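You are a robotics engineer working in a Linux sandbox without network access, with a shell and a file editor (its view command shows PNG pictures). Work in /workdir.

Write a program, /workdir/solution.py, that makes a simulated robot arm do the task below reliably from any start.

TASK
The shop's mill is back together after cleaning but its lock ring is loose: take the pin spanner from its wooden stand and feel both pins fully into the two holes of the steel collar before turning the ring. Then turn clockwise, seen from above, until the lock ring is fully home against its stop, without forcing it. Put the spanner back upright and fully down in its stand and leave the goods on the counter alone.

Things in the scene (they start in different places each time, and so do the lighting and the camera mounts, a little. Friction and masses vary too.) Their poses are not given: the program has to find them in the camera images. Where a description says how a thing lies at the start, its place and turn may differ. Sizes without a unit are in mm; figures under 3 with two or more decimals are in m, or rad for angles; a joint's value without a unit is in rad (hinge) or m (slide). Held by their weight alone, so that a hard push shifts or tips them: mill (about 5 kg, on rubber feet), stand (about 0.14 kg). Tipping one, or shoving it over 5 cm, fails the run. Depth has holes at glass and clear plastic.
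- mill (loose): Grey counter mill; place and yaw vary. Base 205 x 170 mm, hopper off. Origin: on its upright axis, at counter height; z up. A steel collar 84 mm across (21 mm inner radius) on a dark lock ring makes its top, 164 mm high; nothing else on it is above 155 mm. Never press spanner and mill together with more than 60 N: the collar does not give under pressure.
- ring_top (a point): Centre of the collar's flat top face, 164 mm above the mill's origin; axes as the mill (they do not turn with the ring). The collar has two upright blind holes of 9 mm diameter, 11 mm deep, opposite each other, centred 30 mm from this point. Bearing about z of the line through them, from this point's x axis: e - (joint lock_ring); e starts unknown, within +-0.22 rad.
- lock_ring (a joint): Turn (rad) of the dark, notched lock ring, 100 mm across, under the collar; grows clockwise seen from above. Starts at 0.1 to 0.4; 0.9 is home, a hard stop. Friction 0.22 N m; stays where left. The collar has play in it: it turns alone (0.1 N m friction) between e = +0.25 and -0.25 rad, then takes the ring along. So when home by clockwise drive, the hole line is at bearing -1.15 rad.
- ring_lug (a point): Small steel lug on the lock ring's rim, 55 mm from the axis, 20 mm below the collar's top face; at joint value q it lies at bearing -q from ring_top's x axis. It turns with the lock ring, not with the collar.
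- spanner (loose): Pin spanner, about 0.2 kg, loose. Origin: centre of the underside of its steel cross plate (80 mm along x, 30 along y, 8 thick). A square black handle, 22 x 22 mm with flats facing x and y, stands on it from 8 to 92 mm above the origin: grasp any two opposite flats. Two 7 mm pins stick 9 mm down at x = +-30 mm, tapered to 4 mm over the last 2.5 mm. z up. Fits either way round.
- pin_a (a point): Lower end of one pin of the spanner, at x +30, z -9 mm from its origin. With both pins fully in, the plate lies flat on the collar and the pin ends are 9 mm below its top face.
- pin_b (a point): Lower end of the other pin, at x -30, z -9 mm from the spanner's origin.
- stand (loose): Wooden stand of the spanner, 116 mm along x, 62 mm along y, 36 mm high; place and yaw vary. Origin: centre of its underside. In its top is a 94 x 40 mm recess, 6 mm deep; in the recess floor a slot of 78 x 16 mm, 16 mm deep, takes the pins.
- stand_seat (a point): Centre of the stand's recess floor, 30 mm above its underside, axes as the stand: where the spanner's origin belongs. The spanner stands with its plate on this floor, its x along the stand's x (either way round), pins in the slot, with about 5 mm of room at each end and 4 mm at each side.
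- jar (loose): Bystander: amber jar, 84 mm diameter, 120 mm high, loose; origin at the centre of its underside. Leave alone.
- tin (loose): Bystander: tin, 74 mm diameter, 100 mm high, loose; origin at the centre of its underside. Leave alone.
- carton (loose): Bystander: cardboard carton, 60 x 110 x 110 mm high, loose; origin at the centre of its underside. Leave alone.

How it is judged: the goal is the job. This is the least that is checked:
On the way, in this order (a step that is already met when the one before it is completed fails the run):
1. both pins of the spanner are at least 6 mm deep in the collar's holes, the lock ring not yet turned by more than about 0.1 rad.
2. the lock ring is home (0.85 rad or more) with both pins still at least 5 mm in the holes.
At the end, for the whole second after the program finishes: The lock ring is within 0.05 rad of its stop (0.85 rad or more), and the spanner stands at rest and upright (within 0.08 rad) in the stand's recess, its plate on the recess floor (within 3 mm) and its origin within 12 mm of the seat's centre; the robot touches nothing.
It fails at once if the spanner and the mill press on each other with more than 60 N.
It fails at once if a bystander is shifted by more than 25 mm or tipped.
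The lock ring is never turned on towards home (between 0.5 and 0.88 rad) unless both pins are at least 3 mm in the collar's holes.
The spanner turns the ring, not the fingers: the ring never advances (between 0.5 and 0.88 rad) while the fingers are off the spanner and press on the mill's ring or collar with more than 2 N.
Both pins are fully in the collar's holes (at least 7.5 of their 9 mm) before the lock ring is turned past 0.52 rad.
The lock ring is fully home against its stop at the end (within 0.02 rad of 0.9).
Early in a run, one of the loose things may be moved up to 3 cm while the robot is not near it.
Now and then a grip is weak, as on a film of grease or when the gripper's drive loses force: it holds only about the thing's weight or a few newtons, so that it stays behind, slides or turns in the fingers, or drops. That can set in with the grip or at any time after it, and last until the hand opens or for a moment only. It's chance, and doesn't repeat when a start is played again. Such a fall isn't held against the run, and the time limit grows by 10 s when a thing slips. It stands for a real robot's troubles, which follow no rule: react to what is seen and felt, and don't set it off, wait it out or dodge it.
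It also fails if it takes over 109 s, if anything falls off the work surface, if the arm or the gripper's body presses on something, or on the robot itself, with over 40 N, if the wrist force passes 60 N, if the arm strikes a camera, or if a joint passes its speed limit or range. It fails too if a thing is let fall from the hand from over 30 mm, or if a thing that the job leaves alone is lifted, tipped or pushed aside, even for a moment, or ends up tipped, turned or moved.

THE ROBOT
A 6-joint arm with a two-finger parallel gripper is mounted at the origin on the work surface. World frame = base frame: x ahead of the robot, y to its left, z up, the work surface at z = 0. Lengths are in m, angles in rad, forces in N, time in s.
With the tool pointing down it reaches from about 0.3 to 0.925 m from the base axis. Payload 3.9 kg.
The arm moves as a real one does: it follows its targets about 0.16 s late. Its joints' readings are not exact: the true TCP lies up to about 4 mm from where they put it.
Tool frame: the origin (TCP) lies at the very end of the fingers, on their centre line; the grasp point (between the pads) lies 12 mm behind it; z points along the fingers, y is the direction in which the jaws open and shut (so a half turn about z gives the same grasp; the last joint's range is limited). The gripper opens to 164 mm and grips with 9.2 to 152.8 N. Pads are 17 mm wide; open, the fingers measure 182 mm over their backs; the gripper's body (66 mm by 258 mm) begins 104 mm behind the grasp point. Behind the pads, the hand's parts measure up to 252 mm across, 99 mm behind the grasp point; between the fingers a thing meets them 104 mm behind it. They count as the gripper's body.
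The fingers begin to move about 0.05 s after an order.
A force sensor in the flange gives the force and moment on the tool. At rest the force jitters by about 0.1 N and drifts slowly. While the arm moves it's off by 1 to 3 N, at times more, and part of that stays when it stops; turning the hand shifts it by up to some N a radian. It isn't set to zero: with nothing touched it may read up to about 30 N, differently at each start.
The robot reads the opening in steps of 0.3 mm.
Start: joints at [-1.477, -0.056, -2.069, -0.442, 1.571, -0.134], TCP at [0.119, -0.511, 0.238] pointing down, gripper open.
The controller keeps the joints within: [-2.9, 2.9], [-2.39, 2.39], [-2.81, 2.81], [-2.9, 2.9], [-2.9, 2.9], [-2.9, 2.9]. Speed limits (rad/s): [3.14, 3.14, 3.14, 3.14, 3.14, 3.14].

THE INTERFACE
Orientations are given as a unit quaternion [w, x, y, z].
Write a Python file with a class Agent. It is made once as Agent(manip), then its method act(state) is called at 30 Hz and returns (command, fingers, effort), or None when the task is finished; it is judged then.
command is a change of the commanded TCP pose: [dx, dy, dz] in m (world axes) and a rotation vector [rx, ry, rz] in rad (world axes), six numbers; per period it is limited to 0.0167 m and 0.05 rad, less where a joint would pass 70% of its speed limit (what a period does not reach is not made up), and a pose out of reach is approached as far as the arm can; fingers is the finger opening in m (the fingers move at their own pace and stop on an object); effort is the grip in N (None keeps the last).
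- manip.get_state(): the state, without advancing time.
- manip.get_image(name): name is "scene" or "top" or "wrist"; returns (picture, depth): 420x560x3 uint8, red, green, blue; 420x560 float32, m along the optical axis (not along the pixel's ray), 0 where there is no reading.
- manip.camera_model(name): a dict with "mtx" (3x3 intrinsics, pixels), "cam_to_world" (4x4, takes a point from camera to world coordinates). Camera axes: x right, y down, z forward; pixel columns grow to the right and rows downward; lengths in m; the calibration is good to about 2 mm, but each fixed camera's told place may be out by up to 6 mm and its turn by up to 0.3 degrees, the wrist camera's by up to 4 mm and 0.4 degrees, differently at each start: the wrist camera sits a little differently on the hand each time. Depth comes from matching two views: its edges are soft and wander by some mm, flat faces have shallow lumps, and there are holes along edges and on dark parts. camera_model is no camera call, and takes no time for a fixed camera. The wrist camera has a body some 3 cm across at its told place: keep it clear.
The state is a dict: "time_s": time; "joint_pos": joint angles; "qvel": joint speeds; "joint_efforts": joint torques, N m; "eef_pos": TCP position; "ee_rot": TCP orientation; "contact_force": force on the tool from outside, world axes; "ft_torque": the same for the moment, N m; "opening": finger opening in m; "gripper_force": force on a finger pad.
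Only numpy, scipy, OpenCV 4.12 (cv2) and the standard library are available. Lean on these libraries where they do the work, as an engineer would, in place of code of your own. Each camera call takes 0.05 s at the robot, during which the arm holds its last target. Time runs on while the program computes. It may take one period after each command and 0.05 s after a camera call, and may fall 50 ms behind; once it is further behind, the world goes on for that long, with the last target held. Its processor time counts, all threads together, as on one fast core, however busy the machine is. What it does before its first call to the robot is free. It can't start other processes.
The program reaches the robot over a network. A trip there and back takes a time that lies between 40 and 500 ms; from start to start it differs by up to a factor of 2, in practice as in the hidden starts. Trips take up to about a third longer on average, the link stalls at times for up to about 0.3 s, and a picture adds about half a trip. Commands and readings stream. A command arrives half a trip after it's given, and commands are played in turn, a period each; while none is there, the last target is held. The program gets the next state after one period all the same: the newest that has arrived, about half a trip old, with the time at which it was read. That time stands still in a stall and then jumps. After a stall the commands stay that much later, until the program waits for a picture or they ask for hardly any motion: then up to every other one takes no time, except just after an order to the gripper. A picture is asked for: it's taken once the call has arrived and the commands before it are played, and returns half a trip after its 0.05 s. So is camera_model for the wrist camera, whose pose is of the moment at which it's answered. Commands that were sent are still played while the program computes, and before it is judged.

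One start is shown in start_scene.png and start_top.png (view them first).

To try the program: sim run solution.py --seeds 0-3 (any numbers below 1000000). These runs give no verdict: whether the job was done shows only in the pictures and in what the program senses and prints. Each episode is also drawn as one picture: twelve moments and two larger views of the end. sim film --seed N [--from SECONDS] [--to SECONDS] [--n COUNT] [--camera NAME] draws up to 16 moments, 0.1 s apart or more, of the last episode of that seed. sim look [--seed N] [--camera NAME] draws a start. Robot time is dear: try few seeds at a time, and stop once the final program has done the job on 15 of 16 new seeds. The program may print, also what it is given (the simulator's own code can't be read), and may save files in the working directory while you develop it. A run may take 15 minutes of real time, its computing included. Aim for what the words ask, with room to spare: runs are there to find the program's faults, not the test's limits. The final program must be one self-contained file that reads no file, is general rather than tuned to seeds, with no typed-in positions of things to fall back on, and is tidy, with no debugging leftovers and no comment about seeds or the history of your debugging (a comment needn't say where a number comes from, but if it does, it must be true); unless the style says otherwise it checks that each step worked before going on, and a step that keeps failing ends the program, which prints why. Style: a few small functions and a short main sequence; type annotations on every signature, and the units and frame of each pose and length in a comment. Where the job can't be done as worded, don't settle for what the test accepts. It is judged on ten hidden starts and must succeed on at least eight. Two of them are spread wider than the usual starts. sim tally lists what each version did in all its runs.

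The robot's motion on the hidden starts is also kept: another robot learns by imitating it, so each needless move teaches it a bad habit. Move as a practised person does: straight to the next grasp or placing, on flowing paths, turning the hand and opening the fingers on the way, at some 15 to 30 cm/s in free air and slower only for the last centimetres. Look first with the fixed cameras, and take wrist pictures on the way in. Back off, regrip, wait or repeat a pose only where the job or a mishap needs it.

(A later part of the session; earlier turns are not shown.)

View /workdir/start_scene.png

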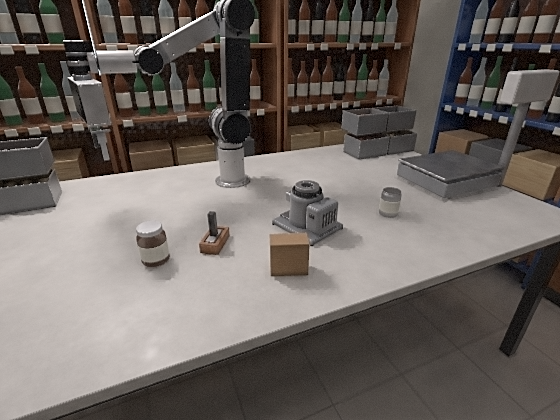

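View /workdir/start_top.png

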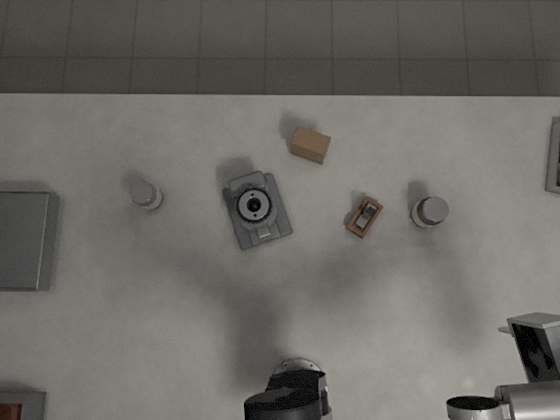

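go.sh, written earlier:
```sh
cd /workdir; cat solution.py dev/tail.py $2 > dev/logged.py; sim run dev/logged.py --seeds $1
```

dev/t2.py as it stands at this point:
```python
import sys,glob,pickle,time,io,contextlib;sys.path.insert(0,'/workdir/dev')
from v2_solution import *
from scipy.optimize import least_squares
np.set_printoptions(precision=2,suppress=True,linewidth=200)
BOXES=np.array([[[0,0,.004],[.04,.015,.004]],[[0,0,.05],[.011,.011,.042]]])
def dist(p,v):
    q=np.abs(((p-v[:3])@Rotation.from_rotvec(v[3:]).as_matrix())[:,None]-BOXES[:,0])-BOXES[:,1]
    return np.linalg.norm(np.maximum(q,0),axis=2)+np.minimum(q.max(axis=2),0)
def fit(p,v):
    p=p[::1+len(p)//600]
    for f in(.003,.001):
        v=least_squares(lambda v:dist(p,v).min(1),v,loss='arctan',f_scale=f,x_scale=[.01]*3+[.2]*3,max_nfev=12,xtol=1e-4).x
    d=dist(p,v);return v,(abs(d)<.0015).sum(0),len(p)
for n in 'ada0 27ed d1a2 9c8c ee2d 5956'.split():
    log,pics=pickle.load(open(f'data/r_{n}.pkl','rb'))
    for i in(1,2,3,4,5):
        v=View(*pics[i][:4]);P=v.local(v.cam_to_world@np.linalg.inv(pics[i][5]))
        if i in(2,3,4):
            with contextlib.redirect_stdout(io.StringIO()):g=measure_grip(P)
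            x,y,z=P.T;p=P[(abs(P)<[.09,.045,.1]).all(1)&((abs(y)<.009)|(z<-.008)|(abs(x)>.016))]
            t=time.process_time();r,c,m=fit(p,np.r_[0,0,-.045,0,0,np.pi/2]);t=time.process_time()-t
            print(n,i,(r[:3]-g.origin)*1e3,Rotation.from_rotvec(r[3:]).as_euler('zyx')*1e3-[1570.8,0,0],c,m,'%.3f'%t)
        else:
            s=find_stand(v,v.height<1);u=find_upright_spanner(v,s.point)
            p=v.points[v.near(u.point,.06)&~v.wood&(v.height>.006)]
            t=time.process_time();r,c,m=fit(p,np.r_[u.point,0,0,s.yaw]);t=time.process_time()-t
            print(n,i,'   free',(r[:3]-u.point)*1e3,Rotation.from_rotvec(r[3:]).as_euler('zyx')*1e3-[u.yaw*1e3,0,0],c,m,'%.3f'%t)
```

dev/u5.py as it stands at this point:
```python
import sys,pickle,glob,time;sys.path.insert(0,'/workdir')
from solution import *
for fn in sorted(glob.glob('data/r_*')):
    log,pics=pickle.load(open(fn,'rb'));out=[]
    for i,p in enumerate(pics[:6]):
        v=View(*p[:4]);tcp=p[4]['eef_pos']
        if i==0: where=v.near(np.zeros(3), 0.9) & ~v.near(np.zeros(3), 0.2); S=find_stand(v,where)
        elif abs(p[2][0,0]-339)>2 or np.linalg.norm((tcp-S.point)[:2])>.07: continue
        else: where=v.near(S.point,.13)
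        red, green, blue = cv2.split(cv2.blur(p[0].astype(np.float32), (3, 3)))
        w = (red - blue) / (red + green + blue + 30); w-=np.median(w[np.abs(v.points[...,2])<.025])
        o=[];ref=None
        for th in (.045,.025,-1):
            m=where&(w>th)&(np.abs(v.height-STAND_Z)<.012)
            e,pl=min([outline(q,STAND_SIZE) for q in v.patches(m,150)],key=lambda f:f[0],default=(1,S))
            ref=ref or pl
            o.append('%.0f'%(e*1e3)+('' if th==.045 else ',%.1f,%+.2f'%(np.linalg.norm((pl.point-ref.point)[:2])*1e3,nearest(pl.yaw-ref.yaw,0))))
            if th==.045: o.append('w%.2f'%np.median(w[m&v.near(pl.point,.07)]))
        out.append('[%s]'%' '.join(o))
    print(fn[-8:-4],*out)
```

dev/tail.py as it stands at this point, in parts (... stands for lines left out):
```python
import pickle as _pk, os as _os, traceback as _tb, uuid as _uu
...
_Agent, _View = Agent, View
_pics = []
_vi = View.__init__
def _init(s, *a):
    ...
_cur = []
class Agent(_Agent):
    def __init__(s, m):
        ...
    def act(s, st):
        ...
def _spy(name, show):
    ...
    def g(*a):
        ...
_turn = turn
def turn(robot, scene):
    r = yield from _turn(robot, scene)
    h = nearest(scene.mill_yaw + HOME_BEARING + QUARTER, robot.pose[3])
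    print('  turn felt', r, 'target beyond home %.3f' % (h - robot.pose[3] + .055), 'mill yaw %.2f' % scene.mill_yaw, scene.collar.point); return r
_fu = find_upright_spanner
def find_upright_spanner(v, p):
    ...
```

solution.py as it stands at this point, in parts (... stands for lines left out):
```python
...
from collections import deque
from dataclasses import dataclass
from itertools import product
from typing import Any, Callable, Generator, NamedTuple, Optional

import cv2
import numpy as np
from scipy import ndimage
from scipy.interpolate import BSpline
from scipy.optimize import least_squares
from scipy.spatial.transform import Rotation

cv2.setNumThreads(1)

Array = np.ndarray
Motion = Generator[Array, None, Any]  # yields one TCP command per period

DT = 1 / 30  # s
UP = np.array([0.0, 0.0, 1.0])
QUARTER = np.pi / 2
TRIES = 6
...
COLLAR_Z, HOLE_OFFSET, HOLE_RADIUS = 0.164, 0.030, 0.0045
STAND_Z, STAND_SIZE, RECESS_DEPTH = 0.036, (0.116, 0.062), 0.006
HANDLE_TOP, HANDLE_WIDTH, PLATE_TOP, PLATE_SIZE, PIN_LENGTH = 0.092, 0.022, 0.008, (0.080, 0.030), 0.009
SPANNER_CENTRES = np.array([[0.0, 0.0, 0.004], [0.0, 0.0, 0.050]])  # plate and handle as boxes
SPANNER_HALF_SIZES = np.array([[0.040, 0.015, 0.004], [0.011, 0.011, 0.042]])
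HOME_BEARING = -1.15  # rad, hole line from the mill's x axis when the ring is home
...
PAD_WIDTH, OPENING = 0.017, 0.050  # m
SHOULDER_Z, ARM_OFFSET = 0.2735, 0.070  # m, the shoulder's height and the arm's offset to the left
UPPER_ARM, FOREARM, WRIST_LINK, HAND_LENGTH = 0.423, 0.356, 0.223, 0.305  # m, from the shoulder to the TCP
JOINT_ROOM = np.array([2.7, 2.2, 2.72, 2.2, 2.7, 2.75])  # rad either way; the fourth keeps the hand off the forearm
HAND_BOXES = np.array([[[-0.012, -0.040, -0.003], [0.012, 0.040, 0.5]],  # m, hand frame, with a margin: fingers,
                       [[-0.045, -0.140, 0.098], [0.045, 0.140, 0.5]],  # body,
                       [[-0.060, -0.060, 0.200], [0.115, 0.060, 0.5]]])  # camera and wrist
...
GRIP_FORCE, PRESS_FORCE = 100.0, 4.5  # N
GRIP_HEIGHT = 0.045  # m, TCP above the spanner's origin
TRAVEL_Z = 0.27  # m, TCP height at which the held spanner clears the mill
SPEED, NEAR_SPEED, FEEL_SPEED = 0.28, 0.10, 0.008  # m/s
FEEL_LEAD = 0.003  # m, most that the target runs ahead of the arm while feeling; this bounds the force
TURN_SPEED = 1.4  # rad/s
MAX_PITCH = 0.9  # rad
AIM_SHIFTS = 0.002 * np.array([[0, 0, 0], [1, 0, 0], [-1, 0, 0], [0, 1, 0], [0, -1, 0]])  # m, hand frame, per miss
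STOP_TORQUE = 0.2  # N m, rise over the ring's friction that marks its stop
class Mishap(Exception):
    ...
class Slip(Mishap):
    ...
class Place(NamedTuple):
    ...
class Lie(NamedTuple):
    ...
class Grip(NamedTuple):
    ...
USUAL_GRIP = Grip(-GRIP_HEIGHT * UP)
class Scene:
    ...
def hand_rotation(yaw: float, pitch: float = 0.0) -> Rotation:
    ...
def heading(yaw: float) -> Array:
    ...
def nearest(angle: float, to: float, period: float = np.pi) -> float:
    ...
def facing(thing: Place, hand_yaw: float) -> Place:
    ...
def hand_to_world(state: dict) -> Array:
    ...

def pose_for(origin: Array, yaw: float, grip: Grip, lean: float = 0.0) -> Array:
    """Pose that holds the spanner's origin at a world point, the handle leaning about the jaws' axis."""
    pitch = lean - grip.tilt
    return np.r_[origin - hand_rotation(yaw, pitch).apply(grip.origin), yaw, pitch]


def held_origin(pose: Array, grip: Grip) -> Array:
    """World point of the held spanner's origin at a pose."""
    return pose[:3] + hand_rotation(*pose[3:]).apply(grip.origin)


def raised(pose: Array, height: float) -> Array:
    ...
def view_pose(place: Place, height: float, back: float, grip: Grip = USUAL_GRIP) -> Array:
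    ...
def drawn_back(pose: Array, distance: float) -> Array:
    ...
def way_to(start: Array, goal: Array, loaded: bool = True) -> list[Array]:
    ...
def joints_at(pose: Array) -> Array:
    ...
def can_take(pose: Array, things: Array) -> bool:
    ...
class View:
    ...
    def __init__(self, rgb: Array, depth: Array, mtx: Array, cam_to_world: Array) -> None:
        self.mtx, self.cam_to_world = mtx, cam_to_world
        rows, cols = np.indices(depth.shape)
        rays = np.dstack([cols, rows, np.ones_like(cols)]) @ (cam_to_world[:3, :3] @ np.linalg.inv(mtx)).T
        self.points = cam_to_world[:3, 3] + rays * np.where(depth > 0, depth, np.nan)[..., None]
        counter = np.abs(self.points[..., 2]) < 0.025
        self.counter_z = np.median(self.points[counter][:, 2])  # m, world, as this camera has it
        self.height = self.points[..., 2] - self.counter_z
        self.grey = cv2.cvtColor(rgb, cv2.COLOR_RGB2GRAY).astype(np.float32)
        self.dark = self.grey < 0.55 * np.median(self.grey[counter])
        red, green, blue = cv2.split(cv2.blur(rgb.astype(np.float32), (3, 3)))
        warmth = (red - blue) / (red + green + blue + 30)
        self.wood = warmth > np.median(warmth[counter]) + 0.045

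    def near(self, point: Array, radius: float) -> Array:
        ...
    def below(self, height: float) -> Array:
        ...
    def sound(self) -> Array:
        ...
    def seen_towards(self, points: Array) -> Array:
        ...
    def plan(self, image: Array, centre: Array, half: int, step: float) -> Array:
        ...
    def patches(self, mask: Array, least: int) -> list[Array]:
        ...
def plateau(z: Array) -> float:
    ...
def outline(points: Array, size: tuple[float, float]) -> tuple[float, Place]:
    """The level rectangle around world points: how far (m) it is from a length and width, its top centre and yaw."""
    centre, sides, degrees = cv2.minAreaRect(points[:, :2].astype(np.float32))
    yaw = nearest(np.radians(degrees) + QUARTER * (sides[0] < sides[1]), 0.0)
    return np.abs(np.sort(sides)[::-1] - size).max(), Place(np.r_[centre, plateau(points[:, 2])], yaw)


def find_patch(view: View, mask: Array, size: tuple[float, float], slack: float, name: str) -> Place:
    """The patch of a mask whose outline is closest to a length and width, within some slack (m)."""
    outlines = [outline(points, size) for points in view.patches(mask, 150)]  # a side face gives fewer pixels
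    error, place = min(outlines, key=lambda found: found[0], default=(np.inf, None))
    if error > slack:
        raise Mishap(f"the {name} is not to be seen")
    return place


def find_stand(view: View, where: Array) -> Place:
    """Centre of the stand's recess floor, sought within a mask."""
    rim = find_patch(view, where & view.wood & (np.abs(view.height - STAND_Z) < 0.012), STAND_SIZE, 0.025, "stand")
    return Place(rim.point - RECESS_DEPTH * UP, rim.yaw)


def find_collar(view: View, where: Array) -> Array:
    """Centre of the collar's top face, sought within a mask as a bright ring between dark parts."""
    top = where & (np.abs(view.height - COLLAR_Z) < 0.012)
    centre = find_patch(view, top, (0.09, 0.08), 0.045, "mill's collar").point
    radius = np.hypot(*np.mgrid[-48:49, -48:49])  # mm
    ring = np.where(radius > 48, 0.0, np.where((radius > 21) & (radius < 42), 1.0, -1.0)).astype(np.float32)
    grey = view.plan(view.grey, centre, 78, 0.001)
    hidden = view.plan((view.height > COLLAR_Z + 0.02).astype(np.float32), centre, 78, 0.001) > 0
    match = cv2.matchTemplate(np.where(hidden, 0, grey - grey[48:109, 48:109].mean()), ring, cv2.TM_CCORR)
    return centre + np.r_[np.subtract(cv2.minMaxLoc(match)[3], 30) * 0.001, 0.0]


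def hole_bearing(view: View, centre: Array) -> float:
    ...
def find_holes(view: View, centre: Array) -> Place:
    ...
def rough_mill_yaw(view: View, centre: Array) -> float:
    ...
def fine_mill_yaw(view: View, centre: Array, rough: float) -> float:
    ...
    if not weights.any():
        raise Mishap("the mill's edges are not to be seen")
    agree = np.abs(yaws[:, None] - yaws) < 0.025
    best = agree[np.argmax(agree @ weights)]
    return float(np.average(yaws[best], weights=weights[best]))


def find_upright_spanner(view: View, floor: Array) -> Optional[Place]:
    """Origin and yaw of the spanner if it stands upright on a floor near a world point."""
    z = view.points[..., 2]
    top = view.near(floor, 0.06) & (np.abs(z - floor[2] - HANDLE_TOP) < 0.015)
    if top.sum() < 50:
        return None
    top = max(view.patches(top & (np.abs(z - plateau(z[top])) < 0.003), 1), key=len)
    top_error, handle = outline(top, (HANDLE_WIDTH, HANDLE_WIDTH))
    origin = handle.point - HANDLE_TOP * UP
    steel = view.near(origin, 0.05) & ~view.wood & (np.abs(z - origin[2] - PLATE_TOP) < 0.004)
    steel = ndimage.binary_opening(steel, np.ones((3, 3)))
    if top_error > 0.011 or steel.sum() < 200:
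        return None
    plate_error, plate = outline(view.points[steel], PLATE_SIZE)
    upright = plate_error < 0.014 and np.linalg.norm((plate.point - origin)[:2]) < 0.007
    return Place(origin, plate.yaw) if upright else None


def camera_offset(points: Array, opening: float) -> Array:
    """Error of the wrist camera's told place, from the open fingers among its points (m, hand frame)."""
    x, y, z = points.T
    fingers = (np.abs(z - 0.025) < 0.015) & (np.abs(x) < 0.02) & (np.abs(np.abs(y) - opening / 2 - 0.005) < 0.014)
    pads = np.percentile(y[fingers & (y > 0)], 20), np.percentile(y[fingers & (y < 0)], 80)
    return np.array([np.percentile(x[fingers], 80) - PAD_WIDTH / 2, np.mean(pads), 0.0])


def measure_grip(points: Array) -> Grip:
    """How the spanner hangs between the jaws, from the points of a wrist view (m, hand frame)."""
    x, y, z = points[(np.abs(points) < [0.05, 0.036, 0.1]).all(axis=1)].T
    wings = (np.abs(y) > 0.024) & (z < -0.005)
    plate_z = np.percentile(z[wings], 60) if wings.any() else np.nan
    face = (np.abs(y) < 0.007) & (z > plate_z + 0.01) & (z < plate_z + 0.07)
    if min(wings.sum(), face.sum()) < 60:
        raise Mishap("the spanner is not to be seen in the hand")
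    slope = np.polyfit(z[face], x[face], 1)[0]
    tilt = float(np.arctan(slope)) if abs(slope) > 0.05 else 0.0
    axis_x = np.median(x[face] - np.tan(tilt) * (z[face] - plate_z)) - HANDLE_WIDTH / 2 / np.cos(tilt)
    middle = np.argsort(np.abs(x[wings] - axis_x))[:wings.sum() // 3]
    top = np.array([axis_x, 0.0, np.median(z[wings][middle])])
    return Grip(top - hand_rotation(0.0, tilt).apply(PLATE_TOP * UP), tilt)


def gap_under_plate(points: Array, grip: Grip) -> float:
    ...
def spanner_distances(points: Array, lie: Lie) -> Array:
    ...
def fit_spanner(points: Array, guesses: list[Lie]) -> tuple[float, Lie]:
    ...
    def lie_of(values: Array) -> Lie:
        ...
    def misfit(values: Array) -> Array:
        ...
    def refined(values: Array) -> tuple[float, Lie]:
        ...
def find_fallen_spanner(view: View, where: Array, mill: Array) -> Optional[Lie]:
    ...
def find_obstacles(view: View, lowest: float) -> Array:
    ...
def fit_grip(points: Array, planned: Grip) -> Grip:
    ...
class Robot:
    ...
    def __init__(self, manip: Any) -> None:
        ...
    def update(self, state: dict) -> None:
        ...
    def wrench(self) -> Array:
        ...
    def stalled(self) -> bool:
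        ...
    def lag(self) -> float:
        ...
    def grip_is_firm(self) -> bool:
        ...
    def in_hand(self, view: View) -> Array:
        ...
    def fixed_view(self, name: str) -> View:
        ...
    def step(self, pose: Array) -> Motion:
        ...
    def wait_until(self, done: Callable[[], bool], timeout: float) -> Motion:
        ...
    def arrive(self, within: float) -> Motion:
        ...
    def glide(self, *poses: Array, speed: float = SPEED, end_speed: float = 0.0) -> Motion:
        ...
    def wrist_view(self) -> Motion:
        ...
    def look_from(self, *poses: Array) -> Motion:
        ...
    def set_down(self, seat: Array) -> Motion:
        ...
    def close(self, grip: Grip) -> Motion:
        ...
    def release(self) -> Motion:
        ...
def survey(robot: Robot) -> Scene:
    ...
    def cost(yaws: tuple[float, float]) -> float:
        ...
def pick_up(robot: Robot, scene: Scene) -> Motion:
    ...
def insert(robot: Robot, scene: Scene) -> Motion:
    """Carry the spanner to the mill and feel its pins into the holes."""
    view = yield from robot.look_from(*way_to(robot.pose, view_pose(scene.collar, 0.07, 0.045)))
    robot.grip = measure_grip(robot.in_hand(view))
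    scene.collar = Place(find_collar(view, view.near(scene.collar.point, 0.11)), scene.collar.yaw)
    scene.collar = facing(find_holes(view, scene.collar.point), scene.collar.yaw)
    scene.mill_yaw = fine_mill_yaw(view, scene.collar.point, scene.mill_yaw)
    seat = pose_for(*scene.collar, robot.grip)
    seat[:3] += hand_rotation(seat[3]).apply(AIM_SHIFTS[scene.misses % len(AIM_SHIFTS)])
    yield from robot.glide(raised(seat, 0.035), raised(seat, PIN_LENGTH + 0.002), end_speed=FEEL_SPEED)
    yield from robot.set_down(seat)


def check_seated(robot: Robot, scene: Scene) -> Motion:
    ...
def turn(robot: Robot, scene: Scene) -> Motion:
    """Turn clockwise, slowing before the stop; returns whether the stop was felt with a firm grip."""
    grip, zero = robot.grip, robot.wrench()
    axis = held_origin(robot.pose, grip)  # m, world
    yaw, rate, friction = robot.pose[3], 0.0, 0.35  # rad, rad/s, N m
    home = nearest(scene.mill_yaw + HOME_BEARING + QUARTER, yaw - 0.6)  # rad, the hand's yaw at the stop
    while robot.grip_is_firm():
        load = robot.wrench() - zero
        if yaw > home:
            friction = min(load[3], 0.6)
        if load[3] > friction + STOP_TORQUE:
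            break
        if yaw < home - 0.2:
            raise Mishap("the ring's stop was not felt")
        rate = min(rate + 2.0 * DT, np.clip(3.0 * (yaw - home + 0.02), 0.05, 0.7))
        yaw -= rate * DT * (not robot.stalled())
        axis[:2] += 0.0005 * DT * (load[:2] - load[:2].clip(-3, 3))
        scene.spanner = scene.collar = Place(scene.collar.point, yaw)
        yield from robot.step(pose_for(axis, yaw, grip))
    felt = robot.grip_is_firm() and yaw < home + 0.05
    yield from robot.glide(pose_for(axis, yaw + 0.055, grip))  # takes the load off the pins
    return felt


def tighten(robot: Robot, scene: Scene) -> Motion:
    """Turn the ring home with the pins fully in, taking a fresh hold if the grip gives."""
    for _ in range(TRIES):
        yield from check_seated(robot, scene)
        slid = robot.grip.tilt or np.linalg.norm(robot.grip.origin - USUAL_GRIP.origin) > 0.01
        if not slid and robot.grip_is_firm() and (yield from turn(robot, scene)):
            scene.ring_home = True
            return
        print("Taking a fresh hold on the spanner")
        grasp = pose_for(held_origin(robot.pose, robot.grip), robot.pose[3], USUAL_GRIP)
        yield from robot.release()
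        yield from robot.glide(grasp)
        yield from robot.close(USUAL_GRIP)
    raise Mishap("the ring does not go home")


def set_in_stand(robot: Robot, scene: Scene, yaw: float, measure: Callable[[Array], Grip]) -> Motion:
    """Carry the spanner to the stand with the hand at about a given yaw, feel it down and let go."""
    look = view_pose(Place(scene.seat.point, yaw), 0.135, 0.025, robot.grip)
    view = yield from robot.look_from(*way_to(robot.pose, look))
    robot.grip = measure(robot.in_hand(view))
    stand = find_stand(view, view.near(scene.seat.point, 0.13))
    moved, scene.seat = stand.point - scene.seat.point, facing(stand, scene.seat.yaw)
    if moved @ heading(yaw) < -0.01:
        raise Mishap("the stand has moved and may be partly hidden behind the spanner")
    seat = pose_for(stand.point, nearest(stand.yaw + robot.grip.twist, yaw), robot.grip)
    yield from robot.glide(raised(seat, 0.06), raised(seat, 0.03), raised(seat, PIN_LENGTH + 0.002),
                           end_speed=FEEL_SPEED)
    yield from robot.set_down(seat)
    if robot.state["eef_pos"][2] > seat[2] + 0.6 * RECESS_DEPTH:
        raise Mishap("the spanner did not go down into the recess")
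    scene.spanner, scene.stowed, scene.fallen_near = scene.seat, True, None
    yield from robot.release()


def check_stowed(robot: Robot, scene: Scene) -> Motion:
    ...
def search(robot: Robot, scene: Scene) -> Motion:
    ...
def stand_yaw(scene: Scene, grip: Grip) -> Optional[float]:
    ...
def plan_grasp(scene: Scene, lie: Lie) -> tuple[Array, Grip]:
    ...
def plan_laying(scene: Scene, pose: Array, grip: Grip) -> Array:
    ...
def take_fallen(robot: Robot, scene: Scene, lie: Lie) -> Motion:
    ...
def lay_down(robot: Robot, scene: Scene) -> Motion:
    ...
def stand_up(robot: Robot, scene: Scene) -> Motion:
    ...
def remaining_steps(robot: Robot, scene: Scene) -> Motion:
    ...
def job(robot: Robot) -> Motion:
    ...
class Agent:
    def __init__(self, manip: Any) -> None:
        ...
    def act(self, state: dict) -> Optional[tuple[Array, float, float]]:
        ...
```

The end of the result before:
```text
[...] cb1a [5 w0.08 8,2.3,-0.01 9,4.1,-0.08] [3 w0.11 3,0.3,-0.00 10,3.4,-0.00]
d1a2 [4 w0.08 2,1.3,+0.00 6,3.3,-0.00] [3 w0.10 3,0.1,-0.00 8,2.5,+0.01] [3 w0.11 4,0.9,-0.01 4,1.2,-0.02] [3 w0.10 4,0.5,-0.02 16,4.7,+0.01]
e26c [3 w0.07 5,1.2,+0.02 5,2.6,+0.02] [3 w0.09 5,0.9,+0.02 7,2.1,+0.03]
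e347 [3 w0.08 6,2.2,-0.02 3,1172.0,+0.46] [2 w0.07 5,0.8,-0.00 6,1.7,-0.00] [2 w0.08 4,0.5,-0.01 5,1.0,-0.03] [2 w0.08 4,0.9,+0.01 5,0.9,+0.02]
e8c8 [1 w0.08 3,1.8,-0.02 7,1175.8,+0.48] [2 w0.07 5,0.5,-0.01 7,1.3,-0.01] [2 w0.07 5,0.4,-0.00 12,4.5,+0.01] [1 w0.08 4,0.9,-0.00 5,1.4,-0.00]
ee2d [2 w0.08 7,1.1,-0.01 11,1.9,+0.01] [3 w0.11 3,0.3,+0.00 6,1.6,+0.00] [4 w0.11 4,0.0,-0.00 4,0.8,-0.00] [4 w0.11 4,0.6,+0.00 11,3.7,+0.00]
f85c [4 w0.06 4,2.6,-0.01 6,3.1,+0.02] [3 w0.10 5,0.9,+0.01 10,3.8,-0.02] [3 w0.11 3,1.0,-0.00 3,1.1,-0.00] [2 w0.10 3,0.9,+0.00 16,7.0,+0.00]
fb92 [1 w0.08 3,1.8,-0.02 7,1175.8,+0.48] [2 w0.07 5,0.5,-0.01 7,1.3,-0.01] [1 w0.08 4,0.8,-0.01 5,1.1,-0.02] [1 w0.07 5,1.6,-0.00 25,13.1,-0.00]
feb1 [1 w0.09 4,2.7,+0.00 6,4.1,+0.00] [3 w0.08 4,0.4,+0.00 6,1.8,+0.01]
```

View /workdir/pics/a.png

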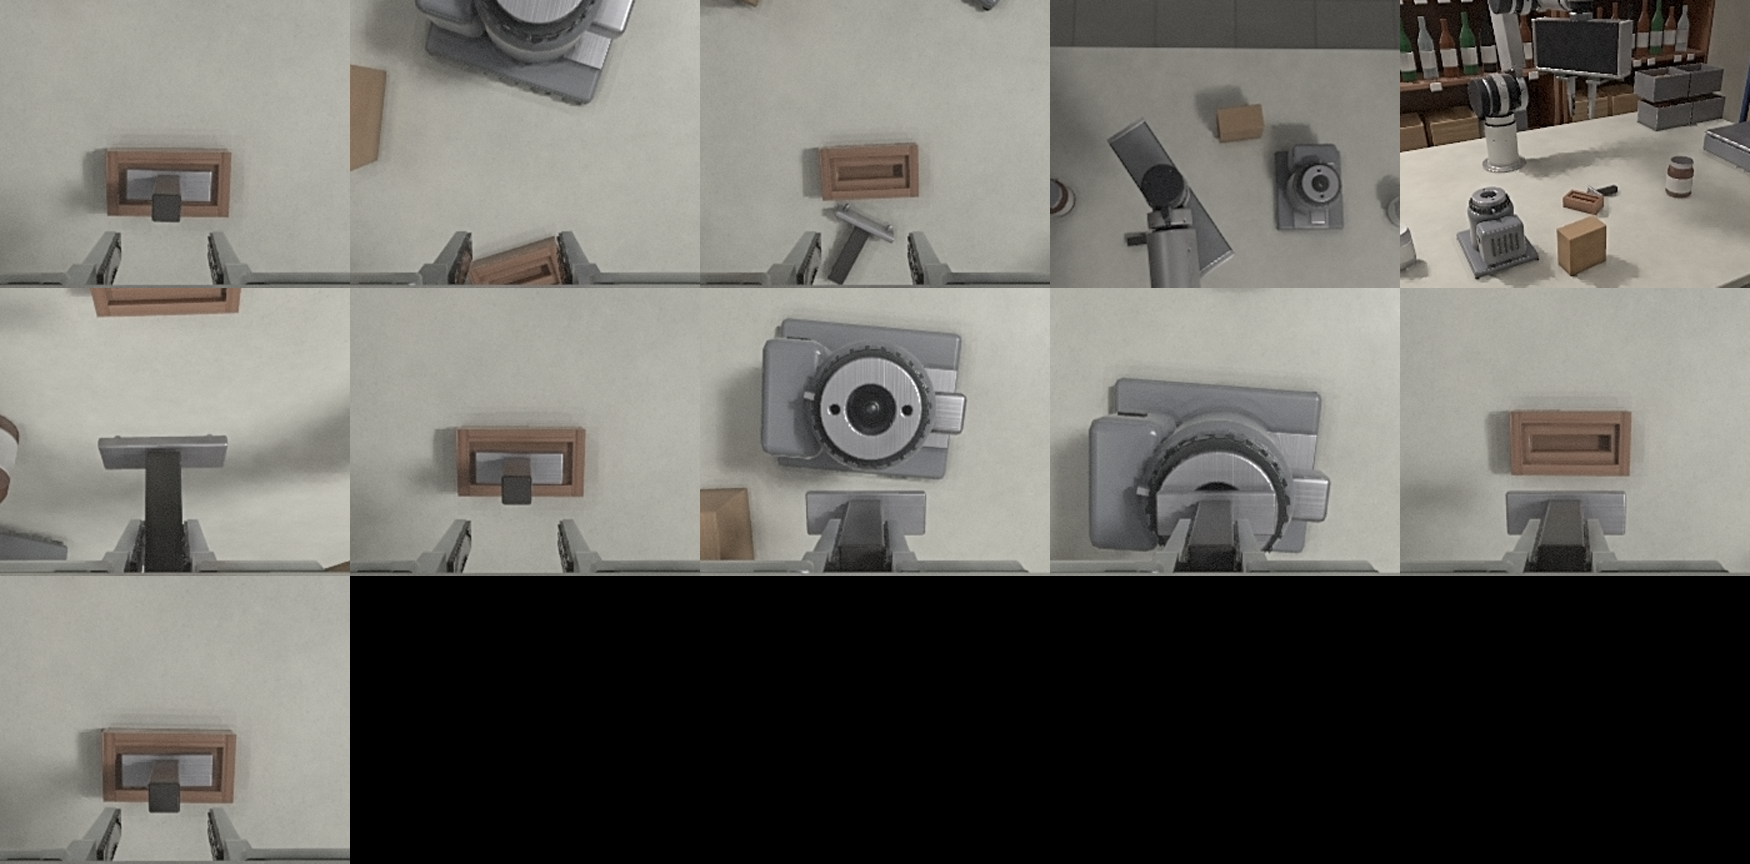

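```bash
cd /workdir && cp solution.py dev/v3_solution.py && python3 - <<'E'
s=open('solution.py').read()
def R(a,b):
    global s
    assert s.count(a)==1,a
    s=s.replace(a,b)
R("from scipy.optimize import least_squares\nfrom scipy.spatial.transform import Rotation\n","from scipy.optimize import least_squares, minimize\nfrom scipy.spatial.transform import Rotation\n")
R("""        self.wood = warmth > np.median(warmth[counter]) + 0.045
""","""        self.warmth = warmth - np.median(warmth[counter])
        self.wood = self.warmth > 0.045
""")
R('''def find_patch(view: View, mask: Array, size: tuple[float, float], slack: float, name: str) -> Place:
    """The patch of a mask whose outline is closest to a length and width, within some slack (m)."""
    outlines = [outline(points, size) for points in view.patches(mask, 150)]  # a side face gives fewer pixels
''','''def find_patch(view: View, masks: list[Array], size: tuple[float, float], slack: float, name: str) -> Place:
    """The patch of some masks whose outline is closest to a length and width, within some slack (m)."""
    outlines = [outline(points, size) for mask in masks for points in view.patches(mask, 150)]
''')
R('''    rim = find_patch(view, where & view.wood & (np.abs(view.height - STAND_Z) < 0.012), STAND_SIZE, 0.025, "stand")
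''','''    top = where & (np.abs(view.height - STAND_Z) < 0.012)
    pale_wood = view.warmth > 0.018  # as seen through glare
    rim = find_patch(view, [top & view.wood, top & pale_wood], STAND_SIZE, 0.025, "stand")
''')
R("find_patch(view, top, (0.09","find_patch(view, [top], (0.09")
R('''def find_upright_spanner(''','''def fit_plate(points: Array) -> tuple[float, Place]:
    """Fit the plate's outline to the step in height of points (m, from about its origin); with a score up to 1."""
    x, y, z = points[points[:, 2] < PLATE_TOP + 0.004].T
    level = (2 * z / PLATE_TOP - 1).clip(-1, 1)

    def misfit(values: Array) -> float:
        dx, dy, cos, sin = x - values[0], y - values[1], np.cos(values[2]), np.sin(values[2])
        beyond = np.maximum(np.abs(cos * dx + sin * dy) - PLATE_SIZE[0] / 2,
                            np.abs(cos * dy - sin * dx) - PLATE_SIZE[1] / 2)
        weights = beyond * np.exp(-(beyond / 0.003) ** 2)
        return float(np.sum(weights * level) / (np.abs(weights).sum() + 1e-9))

    start = min(np.outer(np.arange(0, np.pi, 0.15), UP), key=misfit)
    simplex = start + np.r_[np.diag([0.002, 0.002, 0.05]), np.zeros((1, 3))]
    fit = minimize(misfit, start, method="Nelder-Mead", tol=0.001, options={"initial_simplex": simplex})
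    return -fit.fun, Place(fit.x * [1, 1, 0], fit.x[2])


def find_upright_spanner(''')
R('''    steel = view.near(origin, 0.05) & ~view.wood & (np.abs(z - origin[2] - PLATE_TOP) < 0.004)
    steel = ndimage.binary_opening(steel, np.ones((3, 3)))
    if top_error > 0.011 or steel.sum() < 200:
        return None
    plate_error, plate = outline(view.points[steel], PLATE_SIZE)
    upright = plate_error < 0.014 and np.linalg.norm((plate.point - origin)[:2]) < 0.007
''','''    score, plate = fit_plate(view.points[view.near(origin, 0.05)] - origin)
    upright = top_error < 0.011 and score > 0.25 and np.linalg.norm(plate.point) < 0.007
''')
R('''    top = np.array([axis_x, 0.0, np.median(z[wings][middle])])
    return Grip(top - hand_rotation(0.0, tilt).apply(PLATE_TOP * UP), tilt)
''','''    top = np.array([axis_x, 0.0, np.median(z[wings][middle])])
    twist = plate_twist(hand_rotation(0.0, -tilt).apply(np.c_[x, y, z] - top))
    return Grip(top - hand_rotation(0.0, tilt).apply(PLATE_TOP * UP), tilt, twist)
''')
R('''def measure_grip(''','''def plate_twist(points: Array) -> float:
    """Yaw of the held plate's front edge, from points (m) in level hand axes at the plate's top centre."""
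    x, y, _ = points[(np.abs(points) < [0.03, 0.032, 0.003]).all(axis=1)].T
    strips = np.floor(y / 0.004)
    edge = [(0.004 * strip, x[strips == strip].max()) for strip in np.unique(strips)]
    slope = np.polyfit(*np.transpose(edge), 1)[0] if len(edge) > 12 else 0.0
    return QUARTER - float(np.arctan(slope)) * (abs(slope) > 0.035)


def measure_grip(''')
R('''def held_origin(''','''def seat_pose(place: Place, grip: Grip) -> Array:
    """Pose that holds the spanner upright at a place, the hand's yaw making up for its twist in the jaws."""
    return pose_for(place.point, place.yaw + QUARTER - grip.twist, grip)


def held_origin(''')
R("    seat = pose_for(*scene.collar, robot.grip)\n","    seat = seat_pose(scene.collar, robot.grip)\n")
R("nearest(stand.yaw + robot.grip.twist, yaw)","nearest(stand.yaw - robot.grip.twist, yaw)")
R("HOME_BEARING + QUARTER, yaw - 0.6)","HOME_BEARING - grip.twist, yaw - 0.6)")
R('''        slid = robot.grip.tilt or np.linalg.norm(robot.grip.origin - USUAL_GRIP.origin) > 0.01
''','''        skew = robot.grip.twist - QUARTER
        slid = robot.grip.tilt or abs(skew) > 0.06 or np.linalg.norm(robot.grip.origin - USUAL_GRIP.origin) > 0.01
''')
R("robot.pose[3], USUAL_GRIP)\n        yield from robot.release()","robot.pose[3] + skew, USUAL_GRIP)\n        yield from robot.release()")
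# a single use: write it in place
R('''def seat_pose(place: Place, grip: Grip) -> Array:
    """Pose that holds the spanner upright at a place, the hand's yaw making up for its twist in the jaws."""
    return pose_for(place.point, place.yaw + QUARTER - grip.twist, grip)


''','')
R("seat_pose(scene.collar, robot.grip)","pose_for(scene.collar.point, scene.collar.yaw + QUARTER - robot.grip.twist, robot.grip)")
open('solution.py','w').write(s)
E
cat > dev/u6.py <<'E'
import sys,pickle,glob,time;sys.path.insert(0,'/workdir');sys.path.insert(0,'/workdir/dev')
from solution import *
import solution, v3_solution as old
S=[];f=solution.fit_plate
def g(p):
    r=f(p);S.append(r);return r
solution.fit_plate=g
for fn in sorted(glob.glob('data/r_*')):
    log,pics=pickle.load(open(fn,'rb'));out=[]
    st=find_stand(View(*pics[0][:4]),View(*pics[0][:4]).near(np.zeros(3),.9));v=View(*pics[0][:4]);co=find_collar(v,v.near(np.zeros(3),.9)&~v.near(np.zeros(3),.2))
    for i,p in enumerate(pics):
        if abs(p[2][0,0]-339)>2: continue
        v=View(*p[:4]);vo=old.View(*p[:4]);H=p[3]@np.linalg.inv(p[5])
        if p[4]['opening']<.045:
            try: out.append('%+.2f'%(measure_grip((v.points.reshape(-1,3)-H[:3,3])@H[:3,:3]).twist-QUARTER))
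            except Mishap: out.append('--')
            continue
        for pt in (st.point,co):
            S.clear();a=find_upright_spanner(v,pt);b=old.find_upright_spanner(vo,pt)
            if S: out.append('%d:%s%s(%.2f %.0f)'%(i,'nY'[bool(a)],'ny'[bool(b)],S[0][0],1e3*np.linalg.norm(S[0][1].point)))
    print(fn[-8:-4],*out)
E
python3 dev/u6.py
```

```text
01a0 1:Yy(0.57 2) +0.00 24:Yy(0.47 1) +0.00 +0.00 +0.00 28:Yy(0.63 1)
05ec 1:Yy(0.63 2) +0.00 +0.00 +0.00 5:Yy(0.61 2)
098c 1:Yy(0.59 1) 2:Yy(0.50 1) +0.00 +0.00 +0.00 6:Yy(0.61 1)
10b8 1:Yy(0.56 2) +0.00 12:Yy(0.58 1) +0.00 +0.00 +0.00 16:Yy(0.66 1)
27ed 1:Yy(0.56 2) +0.00 +0.00 +0.00 5:Yy(0.63 2)
2d40 1:Yy(0.64 1) 2:Yy(0.54 1) +0.00 +0.00 +0.00 6:Yy(0.62 1)
2e0a 1:Yy(0.62 2) +0.00 7:Yy(0.56 2) +0.00 +0.00 +0.00 11:Yy(0.61 2)
2f6b 1:Yy(0.62 2) +0.00 -0.04 +0.00 5:Yy(0.59 1)
3805 1:Yy(0.63 2) +0.00 +0.00 +0.00 5:Yy(0.63 3)
3b40 1:Yy(0.58 2) +0.00 +0.00
4266 1:Yy(0.56 3) +0.00 9:Yy(0.54 2) +0.00 +0.00 +0.00 13:Yy(0.59 1)
4530 1:Yy(0.56 2) +0.00 +0.00 +0.00 5:Yy(0.39 2)
4aae 1:Yy(0.62 0) +0.00 +0.00 +0.00 5:Yy(0.58 1)
503c 1:Yy(0.64 1) 2:Yy(0.46 1) +0.00 6:Yy(0.63 1) +0.00 +0.00 +0.00 10:Yy(0.59 2)
5436 1:Yy(0.58 2) 2:Yy(0.50 1) +0.00 +0.00 +0.00 6:Yy(0.61 1)
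5956 1:Yy(0.61 1) +0.00 +0.00 +0.00 5:Yy(0.60 1)
5be0 1:Yy(0.56 2)
5e50 1:Yy(0.60 1) +0.00
681f 1:Yy(0.64 2) +0.00 +0.00 +0.00 5:Yy(0.66 1)
719a 1:Yy(0.57 2)
74af 1:Yy(0.56 2) +0.00 +0.00 +0.00 5:Yy(0.59 2)
7b9d 1:Yy(0.62 1)
887a 1:Yy(0.56 2) +0.00 +0.00 +0.00 +0.00 +0.00 7:Yy(0.59 1)
9198 1:Yy(0.53 2) +0.00 9:Yy(0.63 1) +0.00 +0.00 +0.00 +0.00 14:Yy(0.63 0)
983a 1:Yy(0.63 2) +0.00 +0.00 +0.00 +0.00 +0.00 7:Yy(0.59 2)
9c8c 1:Yy(0.59 1) +0.00 +0.00 +0.00 5:Yy(0.65 1)
a38a 1:Yy(0.56 2) +0.00 +0.00 4:Yy(0.73 3) 5:Yy(0.74 3) 7:Yy(0.66 3) 8:Yy(0.68 3) 10:Yy(0.69 3) 11:Yy(0.75 3) 13:Yy(0.68 3)
a992 1:Yy(0.63 1) +0.00 +0.00 -- +0.00 12:Yy(0.59 2)
ad7b 1:Yy(0.59 2) +0.13 +0.11 +0.11 +0.10 +0.11 +0.10 +0.11 +0.11 +0.10 +0.11 +0.11 +0.11
ada0 1:Yy(0.58 2) +0.00 +0.00 +0.00 5:Yy(0.64 1)
bf5c 1:Yy(0.64 1) +0.00 21:Yy(0.39 1) +0.00 +0.00 +0.00 +0.00 +0.00 27:Yy(0.61 2)
c00f 1:Yy(0.51 2) +0.00 +0.00 4:Yy(0.74 2) +0.00 6:Yy(0.58 1)
ca54 1:Yy(0.61 2) 2:Yy(0.63 1) +0.00 +0.00 +0.00 13:Yy(0.45 2)
cb1a 1:Yy(0.61 1) +0.00 +0.00 +0.00 +0.00 +0.00 7:Yy(0.57 1)
d1a2 1:Yy(0.60 1) +0.00 +0.00 +0.00 5:Yy(0.65 0)
e26c 1:Yy(0.58 2) +0.00 +0.00 +0.00 11:Yy(0.64 1)
e347 1:Yy(0.64 2) +0.00 +0.00 +0.00 +0.00 6:Yy(0.65 1)
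e8c8 1:Yy(0.63 2) 2:Yy(0.62 2) +0.00 +0.00 +0.00 6:Yy(0.62 2)
ee2d 1:Yy(0.68 0) +0.00 +0.00 +0.00 5:Yy(0.62 1)
f85c 1:Yy(0.60 1) +0.00 +0.00 +0.00 5:Yy(0.65 0)
fb92 1:Yy(0.63 2) +0.00 +0.00 +0.00 5:Yy(0.63 3)
feb1 1:Yy(0.62 1) -0.05 23:Yy(0.36 1) +0.00 +0.00 +0.00 27:Yy(0.59 1)
```

```bash
cd /workdir && cat > dev/u7.py <<'E'
import sys,pickle,glob,time;sys.path.insert(0,'/workdir')
from solution import *
rng=np.random.default_rng(0)
def V(p,a):
    rgb=p[0].astype(np.float32)
    if a: rgb=(1-a)*cv2.GaussianBlur(rgb,(0,0),.7)+a*np.median(rgb[:250].reshape(-1,3),0)+rng.normal(0,2*a,rgb.shape)
    return View(rgb.clip(0,255).astype(np.uint8),*p[1:4])
def meas(pics,a):
    r={}
    def T(k,f):
        try: r[k]=np.array(f(),float)
        except Exception as e: r[k]=None
    v=V(pics[0],a);reach=v.near(np.zeros(3),.9)&~v.near(np.zeros(3),.2)
    T('stand',lambda:np.r_[find_stand(v,reach).point[:2]*1e3,find_stand(v,reach).yaw*100])
    c=find_collar(v,reach);r['collar']=c[:2]*1e3;ry=rough_mill_yaw(v,c)
    held=[p for p in pics[1:] if p[4]['opening']<.03 and abs(p[2][0,0]-339)<2]
    m=[p for p in held if np.linalg.norm((p[4]['eef_pos']-c)[:2])<.08 and p[4]['eef_pos'][2]>.26]
    if m:
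        v=V(m[0],a);cc=find_collar(v,v.near(c,.11))
        T('holes',lambda:np.r_[find_holes(v,cc).point[:2]*1e3,100*nearest(find_holes(v,cc).yaw,ry-.3)])
        T('myaw',lambda:[100*fine_mill_yaw(v,cc,ry)])
    v=V(pics[1],a);s=find_stand(V(pics[0],0),reach).point
    T('wstand',lambda:np.r_[find_stand(v,v.near(s,.13)).point[:2]*1e3,100*find_stand(v,v.near(s,.13)).yaw])
    return r
for a in (.5,.65):
    E={}
    for fn in sorted(glob.glob('data/r_*')):
        log,pics=pickle.load(open(fn,'rb'));r0=meas(pics,0);r=meas(pics,a)
        for k in r0: E.setdefault(k,[]).append(np.inf if r.get(k) is None or r0[k] is None else np.abs(r[k]-r0[k]).max())
    for k in E: print(a,k,len(E[k]),np.sort(E[k])[-8:].round(1))
E
python3 dev/u7.py
```

```text
0.5 stand 42 [3.8 4.6 4.6 inf inf inf inf inf]
0.5 collar 42 [0. 1. 1. 1. 1. 1. 1. 1.]
0.5 holes 39 [0.2 0.3 0.3 0.3 0.4 0.4 0.4 0.4]
0.5 myaw 39 [0.4 0.5 0.6 0.9 1.  1.  1.2 1.5]
0.5 wstand 42 [1.1 1.2 1.4 1.6 1.7 1.7 2.1 3.2]
0.65 stand 42 [inf inf inf inf inf inf inf inf]
0.65 collar 42 [0. 1. 1. 1. 1. 1. 1. 1.]
0.65 holes 39 [0.3 0.3 0.3 0.4 0.4 0.4 0.4 0.4]
0.65 myaw 39 [0.7 0.7 0.7 0.9 1.  1.1 1.4 1.7]
0.65 wstand 42 [32. inf inf inf inf inf inf inf]
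```

```bash
cd /workdir && sed -i 's/for th in (.045,.025,-1):/for th,band in ((.045,.012),(-1,.007),(-1,.0045)):/; s/STAND_Z)<.012)$/STAND_Z)<band)/' dev/u5.py && python3 dev/u5.py
```

```text
01a0 [2 w0.06 8,3.9,-0.01 6,4.5,-0.01] [2 w0.09 3,1.2,-0.01 3,1.4,-0.01]
05ec [1 w0.08 6,4.3,-0.01 7,3.4,+0.03] [2 w0.07 4,0.8,+0.01 3,1.2,-0.01] [1 w0.08 3,2.0,-0.02 1,1.2,-0.03] [3 w0.07 11,4.4,+0.01 7,2.6,+0.00]
098c [5 w0.08 8,2.3,+0.05 13,1.0,-0.01] [3 w0.07 2,0.5,+0.01 1,0.6,-0.01] [3 w0.07 11,4.7,+0.01 1,0.6,+0.02] [2 w0.08 1,0.3,-0.00 0,0.2,+0.01]
10b8 [2 w0.10 5,1.0,+0.02 7,0.8,+0.02] [4 w0.13 3,0.3,+0.01 1,1.1,+0.01]
27ed [2 w0.08 3,1.1,-0.01 4,1.4,+0.02] [3 w0.09 1,0.6,-0.00 1,0.8,-0.00] [2 w0.10 2,0.6,+0.00 1,0.7,+0.00] [4 w0.09 3,0.5,-0.00 2,0.8,-0.01]
2d40 [2 w0.08 4,1.6,+0.03 7,3.6,+0.09] [3 w0.08 4,1.2,-0.01 1,1.4,-0.00] [3 w0.08 5,0.6,-0.00 3,0.6,-0.01] [2 w0.09 1,0.5,-0.00 0,0.6,-0.00]
2e0a [2 w0.08 3,4.2,+0.04 7,3.3,-0.00] [2 w0.09 7,2.1,+0.00 6,2.5,+0.01] [2 w0.09 2,0.7,+0.00 0,0.5,+0.01]
2f6b [5 w0.10 2,1.8,+0.01 3,2.6,+0.02] [4 w0.13 6,1.5,-0.00 5,1.3,+0.01] [3 w0.13 1,1.0,-0.00 1,0.9,-0.00] [4 w0.13 6,1.2,+0.01 5,1.2,+0.01]
3805 [1 w0.08 6,4.3,-0.01 7,3.4,+0.03] [2 w0.07 4,0.8,+0.01 3,1.2,-0.01] [1 w0.08 3,2.0,-0.02 1,1.2,-0.03] [1 w0.07 10,4.1,-0.00 5,2.1,+0.00]
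3b40 [1 w0.08 8,2.1,+0.03 11,1.9,+0.03] [3 w0.10 2,1.0,-0.02 1,1.0,-0.02] [4 w0.10 2,0.5,-0.01 2,1.6,+0.03]
4266 [6 w0.11 9,0.9,+0.00 11,0.5,+0.00] [4 w0.10 8,2.4,-0.00 7,1.9,+0.00]
4530 [3 w0.08 7,0.5,-0.03 7,1.1,-0.03] [4 w0.10 12,3.9,+0.02 11,3.9,+0.02] [3 w0.11 2,0.8,+0.00 1,1.3,+0.01] [4 w0.11 6,0.8,-0.04 4,1.1,-0.03]
4aae [4 w0.06 7,5.6,-0.03 12,5.8,-0.06] [3 w0.10 5,1.1,-0.01 5,1.1,-0.01] [2 w0.11 2,0.9,+0.02 1,0.9,+0.01] [5 w0.10 4,0.8,+0.00 2,2.0,+0.03]
503c [3 w0.11 4,0.7,+0.00 5,1.0,-0.01] [4 w0.12 6,2.0,+0.01 1,0.4,+0.00] [2 w0.12 2,0.5,-0.02 2,0.4,-0.03] [3 w0.12 1,0.3,+0.00 0,0.7,-0.00]
5436 [3 w0.08 9,5.6,+0.04 4,3.6,+0.03] [3 w0.11 5,0.9,+0.00 2,0.2,+0.02] [4 w0.11 5,1.2,+0.02 1,0.9,+0.00] [3 w0.11 2,0.5,-0.00 1,1.1,+0.01]
5956 [4 w0.08 2,1.2,+0.08 4,1.4,+0.08] [2 w0.10 2,0.3,+0.01 0,0.1,+0.01] [1 w0.10 0,0.0,+0.00 1,0.3,+0.00] [3 w0.09 3,0.1,+0.04 3,0.3,+0.05]
5be0 [7 w0.10 7,0.8,+0.02 5,0.7,+0.04] [4 w0.13 2,0.5,-0.00 1,1.0,-0.00]
5e50 [3 w0.10 3,3.1,-0.09 4,4.1,-0.11] [4 w0.12 6,1.2,+0.00 1,1.6,+0.00]
681f [4 w0.10 5,4.4,+0.05 6,5.0,+0.02] [4 w0.09 6,1.8,-0.01 6,1.8,-0.00] [4 w0.10 2,0.3,+0.00 1,1.1,-0.01] [5 w0.09 3,0.9,-0.01 2,0.9,+0.00]
719a [5 w0.10 5,2.2,-0.04 5,2.1,-0.03] [4 w0.13 4,0.5,+0.01 2,0.2,+0.02] [5 w0.13 3,0.5,+0.01 2,0.8,-0.00] [4 w0.13 2,0.9,+0.00 2,1.3,-0.01] [4 w0.13 2,0.8,-0.00 2,1.4,-0.01] [5 w0.13 2,1.7,+0.00 1,1.8,-0.02]
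74af [5 w0.08 11,3.2,-0.01 4,1.4,-0.08] [4 w0.11 7,2.3,+0.00 1,0.8,+0.01] [3 w0.12 2,0.4,+0.00 1,0.3,+0.01] [4 w0.11 3,0.0,-0.01 1,1.1,-0.01]
7b9d [2 w0.07 4,0.3,-0.01 6,0.4,-0.02] [5 w0.12 2,1.8,-0.01 1,1.6,-0.00]
887a [4 w0.06 6,2.6,-0.02 8,2.2,-0.03] [3 w0.11 1,1.0,+0.00 1,0.9,-0.00]
9198 [1 w0.06 11,4.5,-0.04 9,5.4,-0.05] [3 w0.08 2,0.5,+0.01 0,1.0,-0.00] [4 w0.08 40,5.6,+0.36 35,9.9,+0.26] [4 w0.09 36,18.2,+0.02 3,2.0,+0.01]
983a [1 w0.08 6,4.3,-0.01 7,3.4,+0.03] [2 w0.07 4,0.8,+0.01 3,1.2,-0.01] [2 w0.08 2,0.8,-0.02 1,0.8,-0.02]
9c8c [3 w0.08 4,2.8,-0.06 5,3.4,-0.09] [5 w0.12 8,2.7,+0.00 6,2.0,+0.00] [4 w0.12 2,0.6,-0.00 1,1.2,+0.00] [4 w0.12 3,0.5,+0.00 2,1.0,-0.00]
a38a [0 w0.06 4,3.2,-0.03 4,1.9,+0.01] [4 w0.09 3,0.0,-0.02 1,0.6,-0.01]
a992 [6 w0.07 4,2.0,+0.02 7,1.7,+0.02] [3 w0.10 2,1.3,-0.00 1,1.3,-0.01] [3 w0.10 2,1.4,-0.01 0,1.6,-0.00] [2 w0.10 0,1.2,+0.00 2,1.0,+0.00]
ad7b [2 w0.09 6,0.6,-0.04 6,1.0,-0.04] [2 w0.06 6,2.6,+0.02 2,0.4,+0.02]
ada0 [4 w0.07 9,1.6,+0.01 10,1.0,-0.01] [3 w0.09 1,0.3,-0.01 1,0.7,+0.01] [2 w0.09 1,0.6,+0.00 2,0.5,+0.01] [3 w0.09 15,6.8,+0.01 6,2.0,+0.01]
bf5c [4 w0.11 8,0.4,+0.02 9,1.0,+0.02] [4 w0.12 6,1.0,-0.02 4,0.7,-0.01] [3 w0.12 1,0.7,+0.00 2,0.1,+0.00]
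c00f [0 w0.06 4,3.2,-0.03 4,1.9,+0.01] [2 w0.09 3,0.5,-0.01 1,0.6,-0.01] [3 w0.10 1,1.0,+0.00 0,1.5,+0.01]
ca54 [2 w0.08 4,0.9,-0.09 5,1.5,-0.14] [3 w0.11 3,0.6,+0.01 1,1.2,-0.00] [4 w0.11 8,2.0,+0.01 7,2.3,+0.01] [48 w0.11 38,20.3,+0.73 23,20.2,+0.80]
cb1a [5 w0.08 5,4.5,-0.08 2,3.2,+0.00] [3 w0.11 7,2.6,-0.01 6,2.4,-0.00]
d1a2 [4 w0.08 7,2.4,-0.01 8,2.8,-0.02] [3 w0.10 6,2.1,+0.01 3,0.9,+0.00] [3 w0.11 2,0.2,-0.01 1,0.6,-0.03] [3 w0.10 8,2.7,-0.02 6,1.2,+0.02]
e26c [3 w0.07 5,2.3,+0.00 6,2.6,-0.00] [3 w0.09 6,2.0,+0.03 2,0.4,+0.02]
e347 [3 w0.08 7,4.0,-0.03 4,1.6,-0.03] [2 w0.07 3,0.8,+0.00 2,0.5,-0.01] [2 w0.08 2,1.8,-0.02 0,1.1,-0.02] [2 w0.08 3,1.0,+0.01 1,1.2,+0.01]
e8c8 [1 w0.08 6,4.3,-0.01 7,3.4,+0.03] [2 w0.07 4,0.8,+0.01 3,1.2,-0.01] [2 w0.07 9,3.1,+0.01 9,3.3,+0.01] [1 w0.08 2,1.1,-0.00 1,1.2,-0.01]
ee2d [2 w0.08 4,2.0,-0.02 4,0.4,+0.01] [3 w0.11 6,1.8,+0.00 1,1.2,+0.00] [4 w0.11 2,0.5,+0.00 0,0.3,-0.00] [4 w0.11 7,1.6,-0.01 4,1.0,-0.00]
f85c [4 w0.06 5,1.0,+0.01 10,1.0,+0.01] [3 w0.10 9,2.9,+0.02 4,1.6,-0.02] [3 w0.11 1,0.5,-0.01 0,0.5,+0.01] [2 w0.10 2,0.6,+0.00 1,0.5,+0.00]
fb92 [1 w0.08 6,4.3,-0.01 7,3.4,+0.03] [2 w0.07 4,0.8,+0.01 3,1.2,-0.01] [1 w0.08 3,2.0,-0.02 1,1.2,-0.03] [1 w0.07 10,4.1,-0.00 5,2.1,+0.00]
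feb1 [1 w0.09 1,3.2,+0.02 4,3.1,+0.06] [3 w0.08 6,1.5,+0.01 1,0.9,+0.01]
```

```bash
cd /workdir && python3 - <<'E'
s=open('solution.py').read()
def R(a,b):
    global s
    assert s.count(a)==1,a
    s=s.replace(a,b)
R("""        self.warmth = warmth - np.median(warmth[counter])
        self.wood = self.warmth > 0.045
""","""        self.wood = warmth > np.median(warmth[counter]) + 0.045
""")
R('''def find_patch(view: View, masks: list[Array], size: tuple[float, float], slack: float, name: str) -> Place:
    """The patch of some masks whose outline is closest to a length and width, within some slack (m)."""
    outlines = [outline(points, size) for mask in masks for points in view.patches(mask, 150)]
''','''def find_patch(view: View, mask: Array, size: tuple[float, float], slack: float, name: str) -> Place:
    """The patch of a mask whose outline is closest to a length and width, within some slack (m)."""
    outlines = [outline(points, size) for points in view.patches(mask, 150)]  # a side face gives fewer pixels
''')
R('''    top = where & (np.abs(view.height - STAND_Z) < 0.012)
    pale_wood = view.warmth > 0.018  # as seen through glare
    rim = find_patch(view, [top & view.wood, top & pale_wood], STAND_SIZE, 0.025, "stand")
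''','''    from_rim = np.abs(view.height - STAND_Z)
    try:
        rim = find_patch(view, where & view.wood & (from_rim < 0.012), STAND_SIZE, 0.0075, "stand")
    except Mishap:  # glare can wash out the wood's colour
        rim = find_patch(view, where & (from_rim < 0.0055), STAND_SIZE, 0.025, "stand")
''')
R("find_patch(view, [top], (0.09","find_patch(view, top, (0.09")
open('solution.py','w').write(s)
E
python3 dev/u7.py; sed -i 's/HOME_BEARING + QUARTER, robot.pose/HOME_BEARING - robot.grip.twist, robot.pose/; s/a\[1\].tilt))/a[1].tilt) + " twist %.3f" % (a[1].twist - QUARTER))/' dev/tail.py; bash dev/go.sh 301
```

```text
0.5 stand 42 [ 5.5  6.3  7.8  7.9  8.4  8.6 11.4 14.2]
0.5 collar 42 [0. 1. 1. 1. 1. 1. 1. 1.]
0.5 holes 39 [0.2 0.3 0.3 0.3 0.4 0.4 0.4 0.4]
0.5 myaw 39 [0.4 0.5 0.6 0.9 1.  1.  1.2 1.5]
0.5 wstand 42 [2.2 2.3 2.3 2.3 2.6 2.8 3.  3.8]
0.65 stand 42 [ 5.5  6.3  7.8  7.9  8.4  8.6 11.4 14.2]
0.65 collar 42 [0. 1. 1. 1. 1. 1. 1. 1.]
0.65 holes 39 [0.3 0.3 0.3 0.4 0.4 0.4 0.4 0.4]
0.65 myaw 39 [0.7 0.7 0.7 0.9 1.  1.1 1.4 1.7]
0.65 wstand 42 [2.2 2.3 2.3 2.3 2.6 2.8 3.  3.8]
seed 301: ran (22.72 s, 0.12 s of it while the program computed)
  peaks (forces smoothed over 0.04 s; joint_speed as a share of its limit): {'wrist_N': 18.61, 'joint_speed': 0.37}
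  printed:
      gap_under_plate 0.10 mm, grip [  0.3924   0.     -44.7276] 0.00 twist 0.000
      turn felt True target beyond home 0.060 mill yaw 0.38 [ 0.4143 -0.2066  0.1605]
      upright [-0.2654 -0.1845 -0.0935]
    Done: the ring is home and the spanner is back in its stand
    LOG r_6414
seed 301 drawn, picture: /workdir/pics/film_99_301.png
1 run
```

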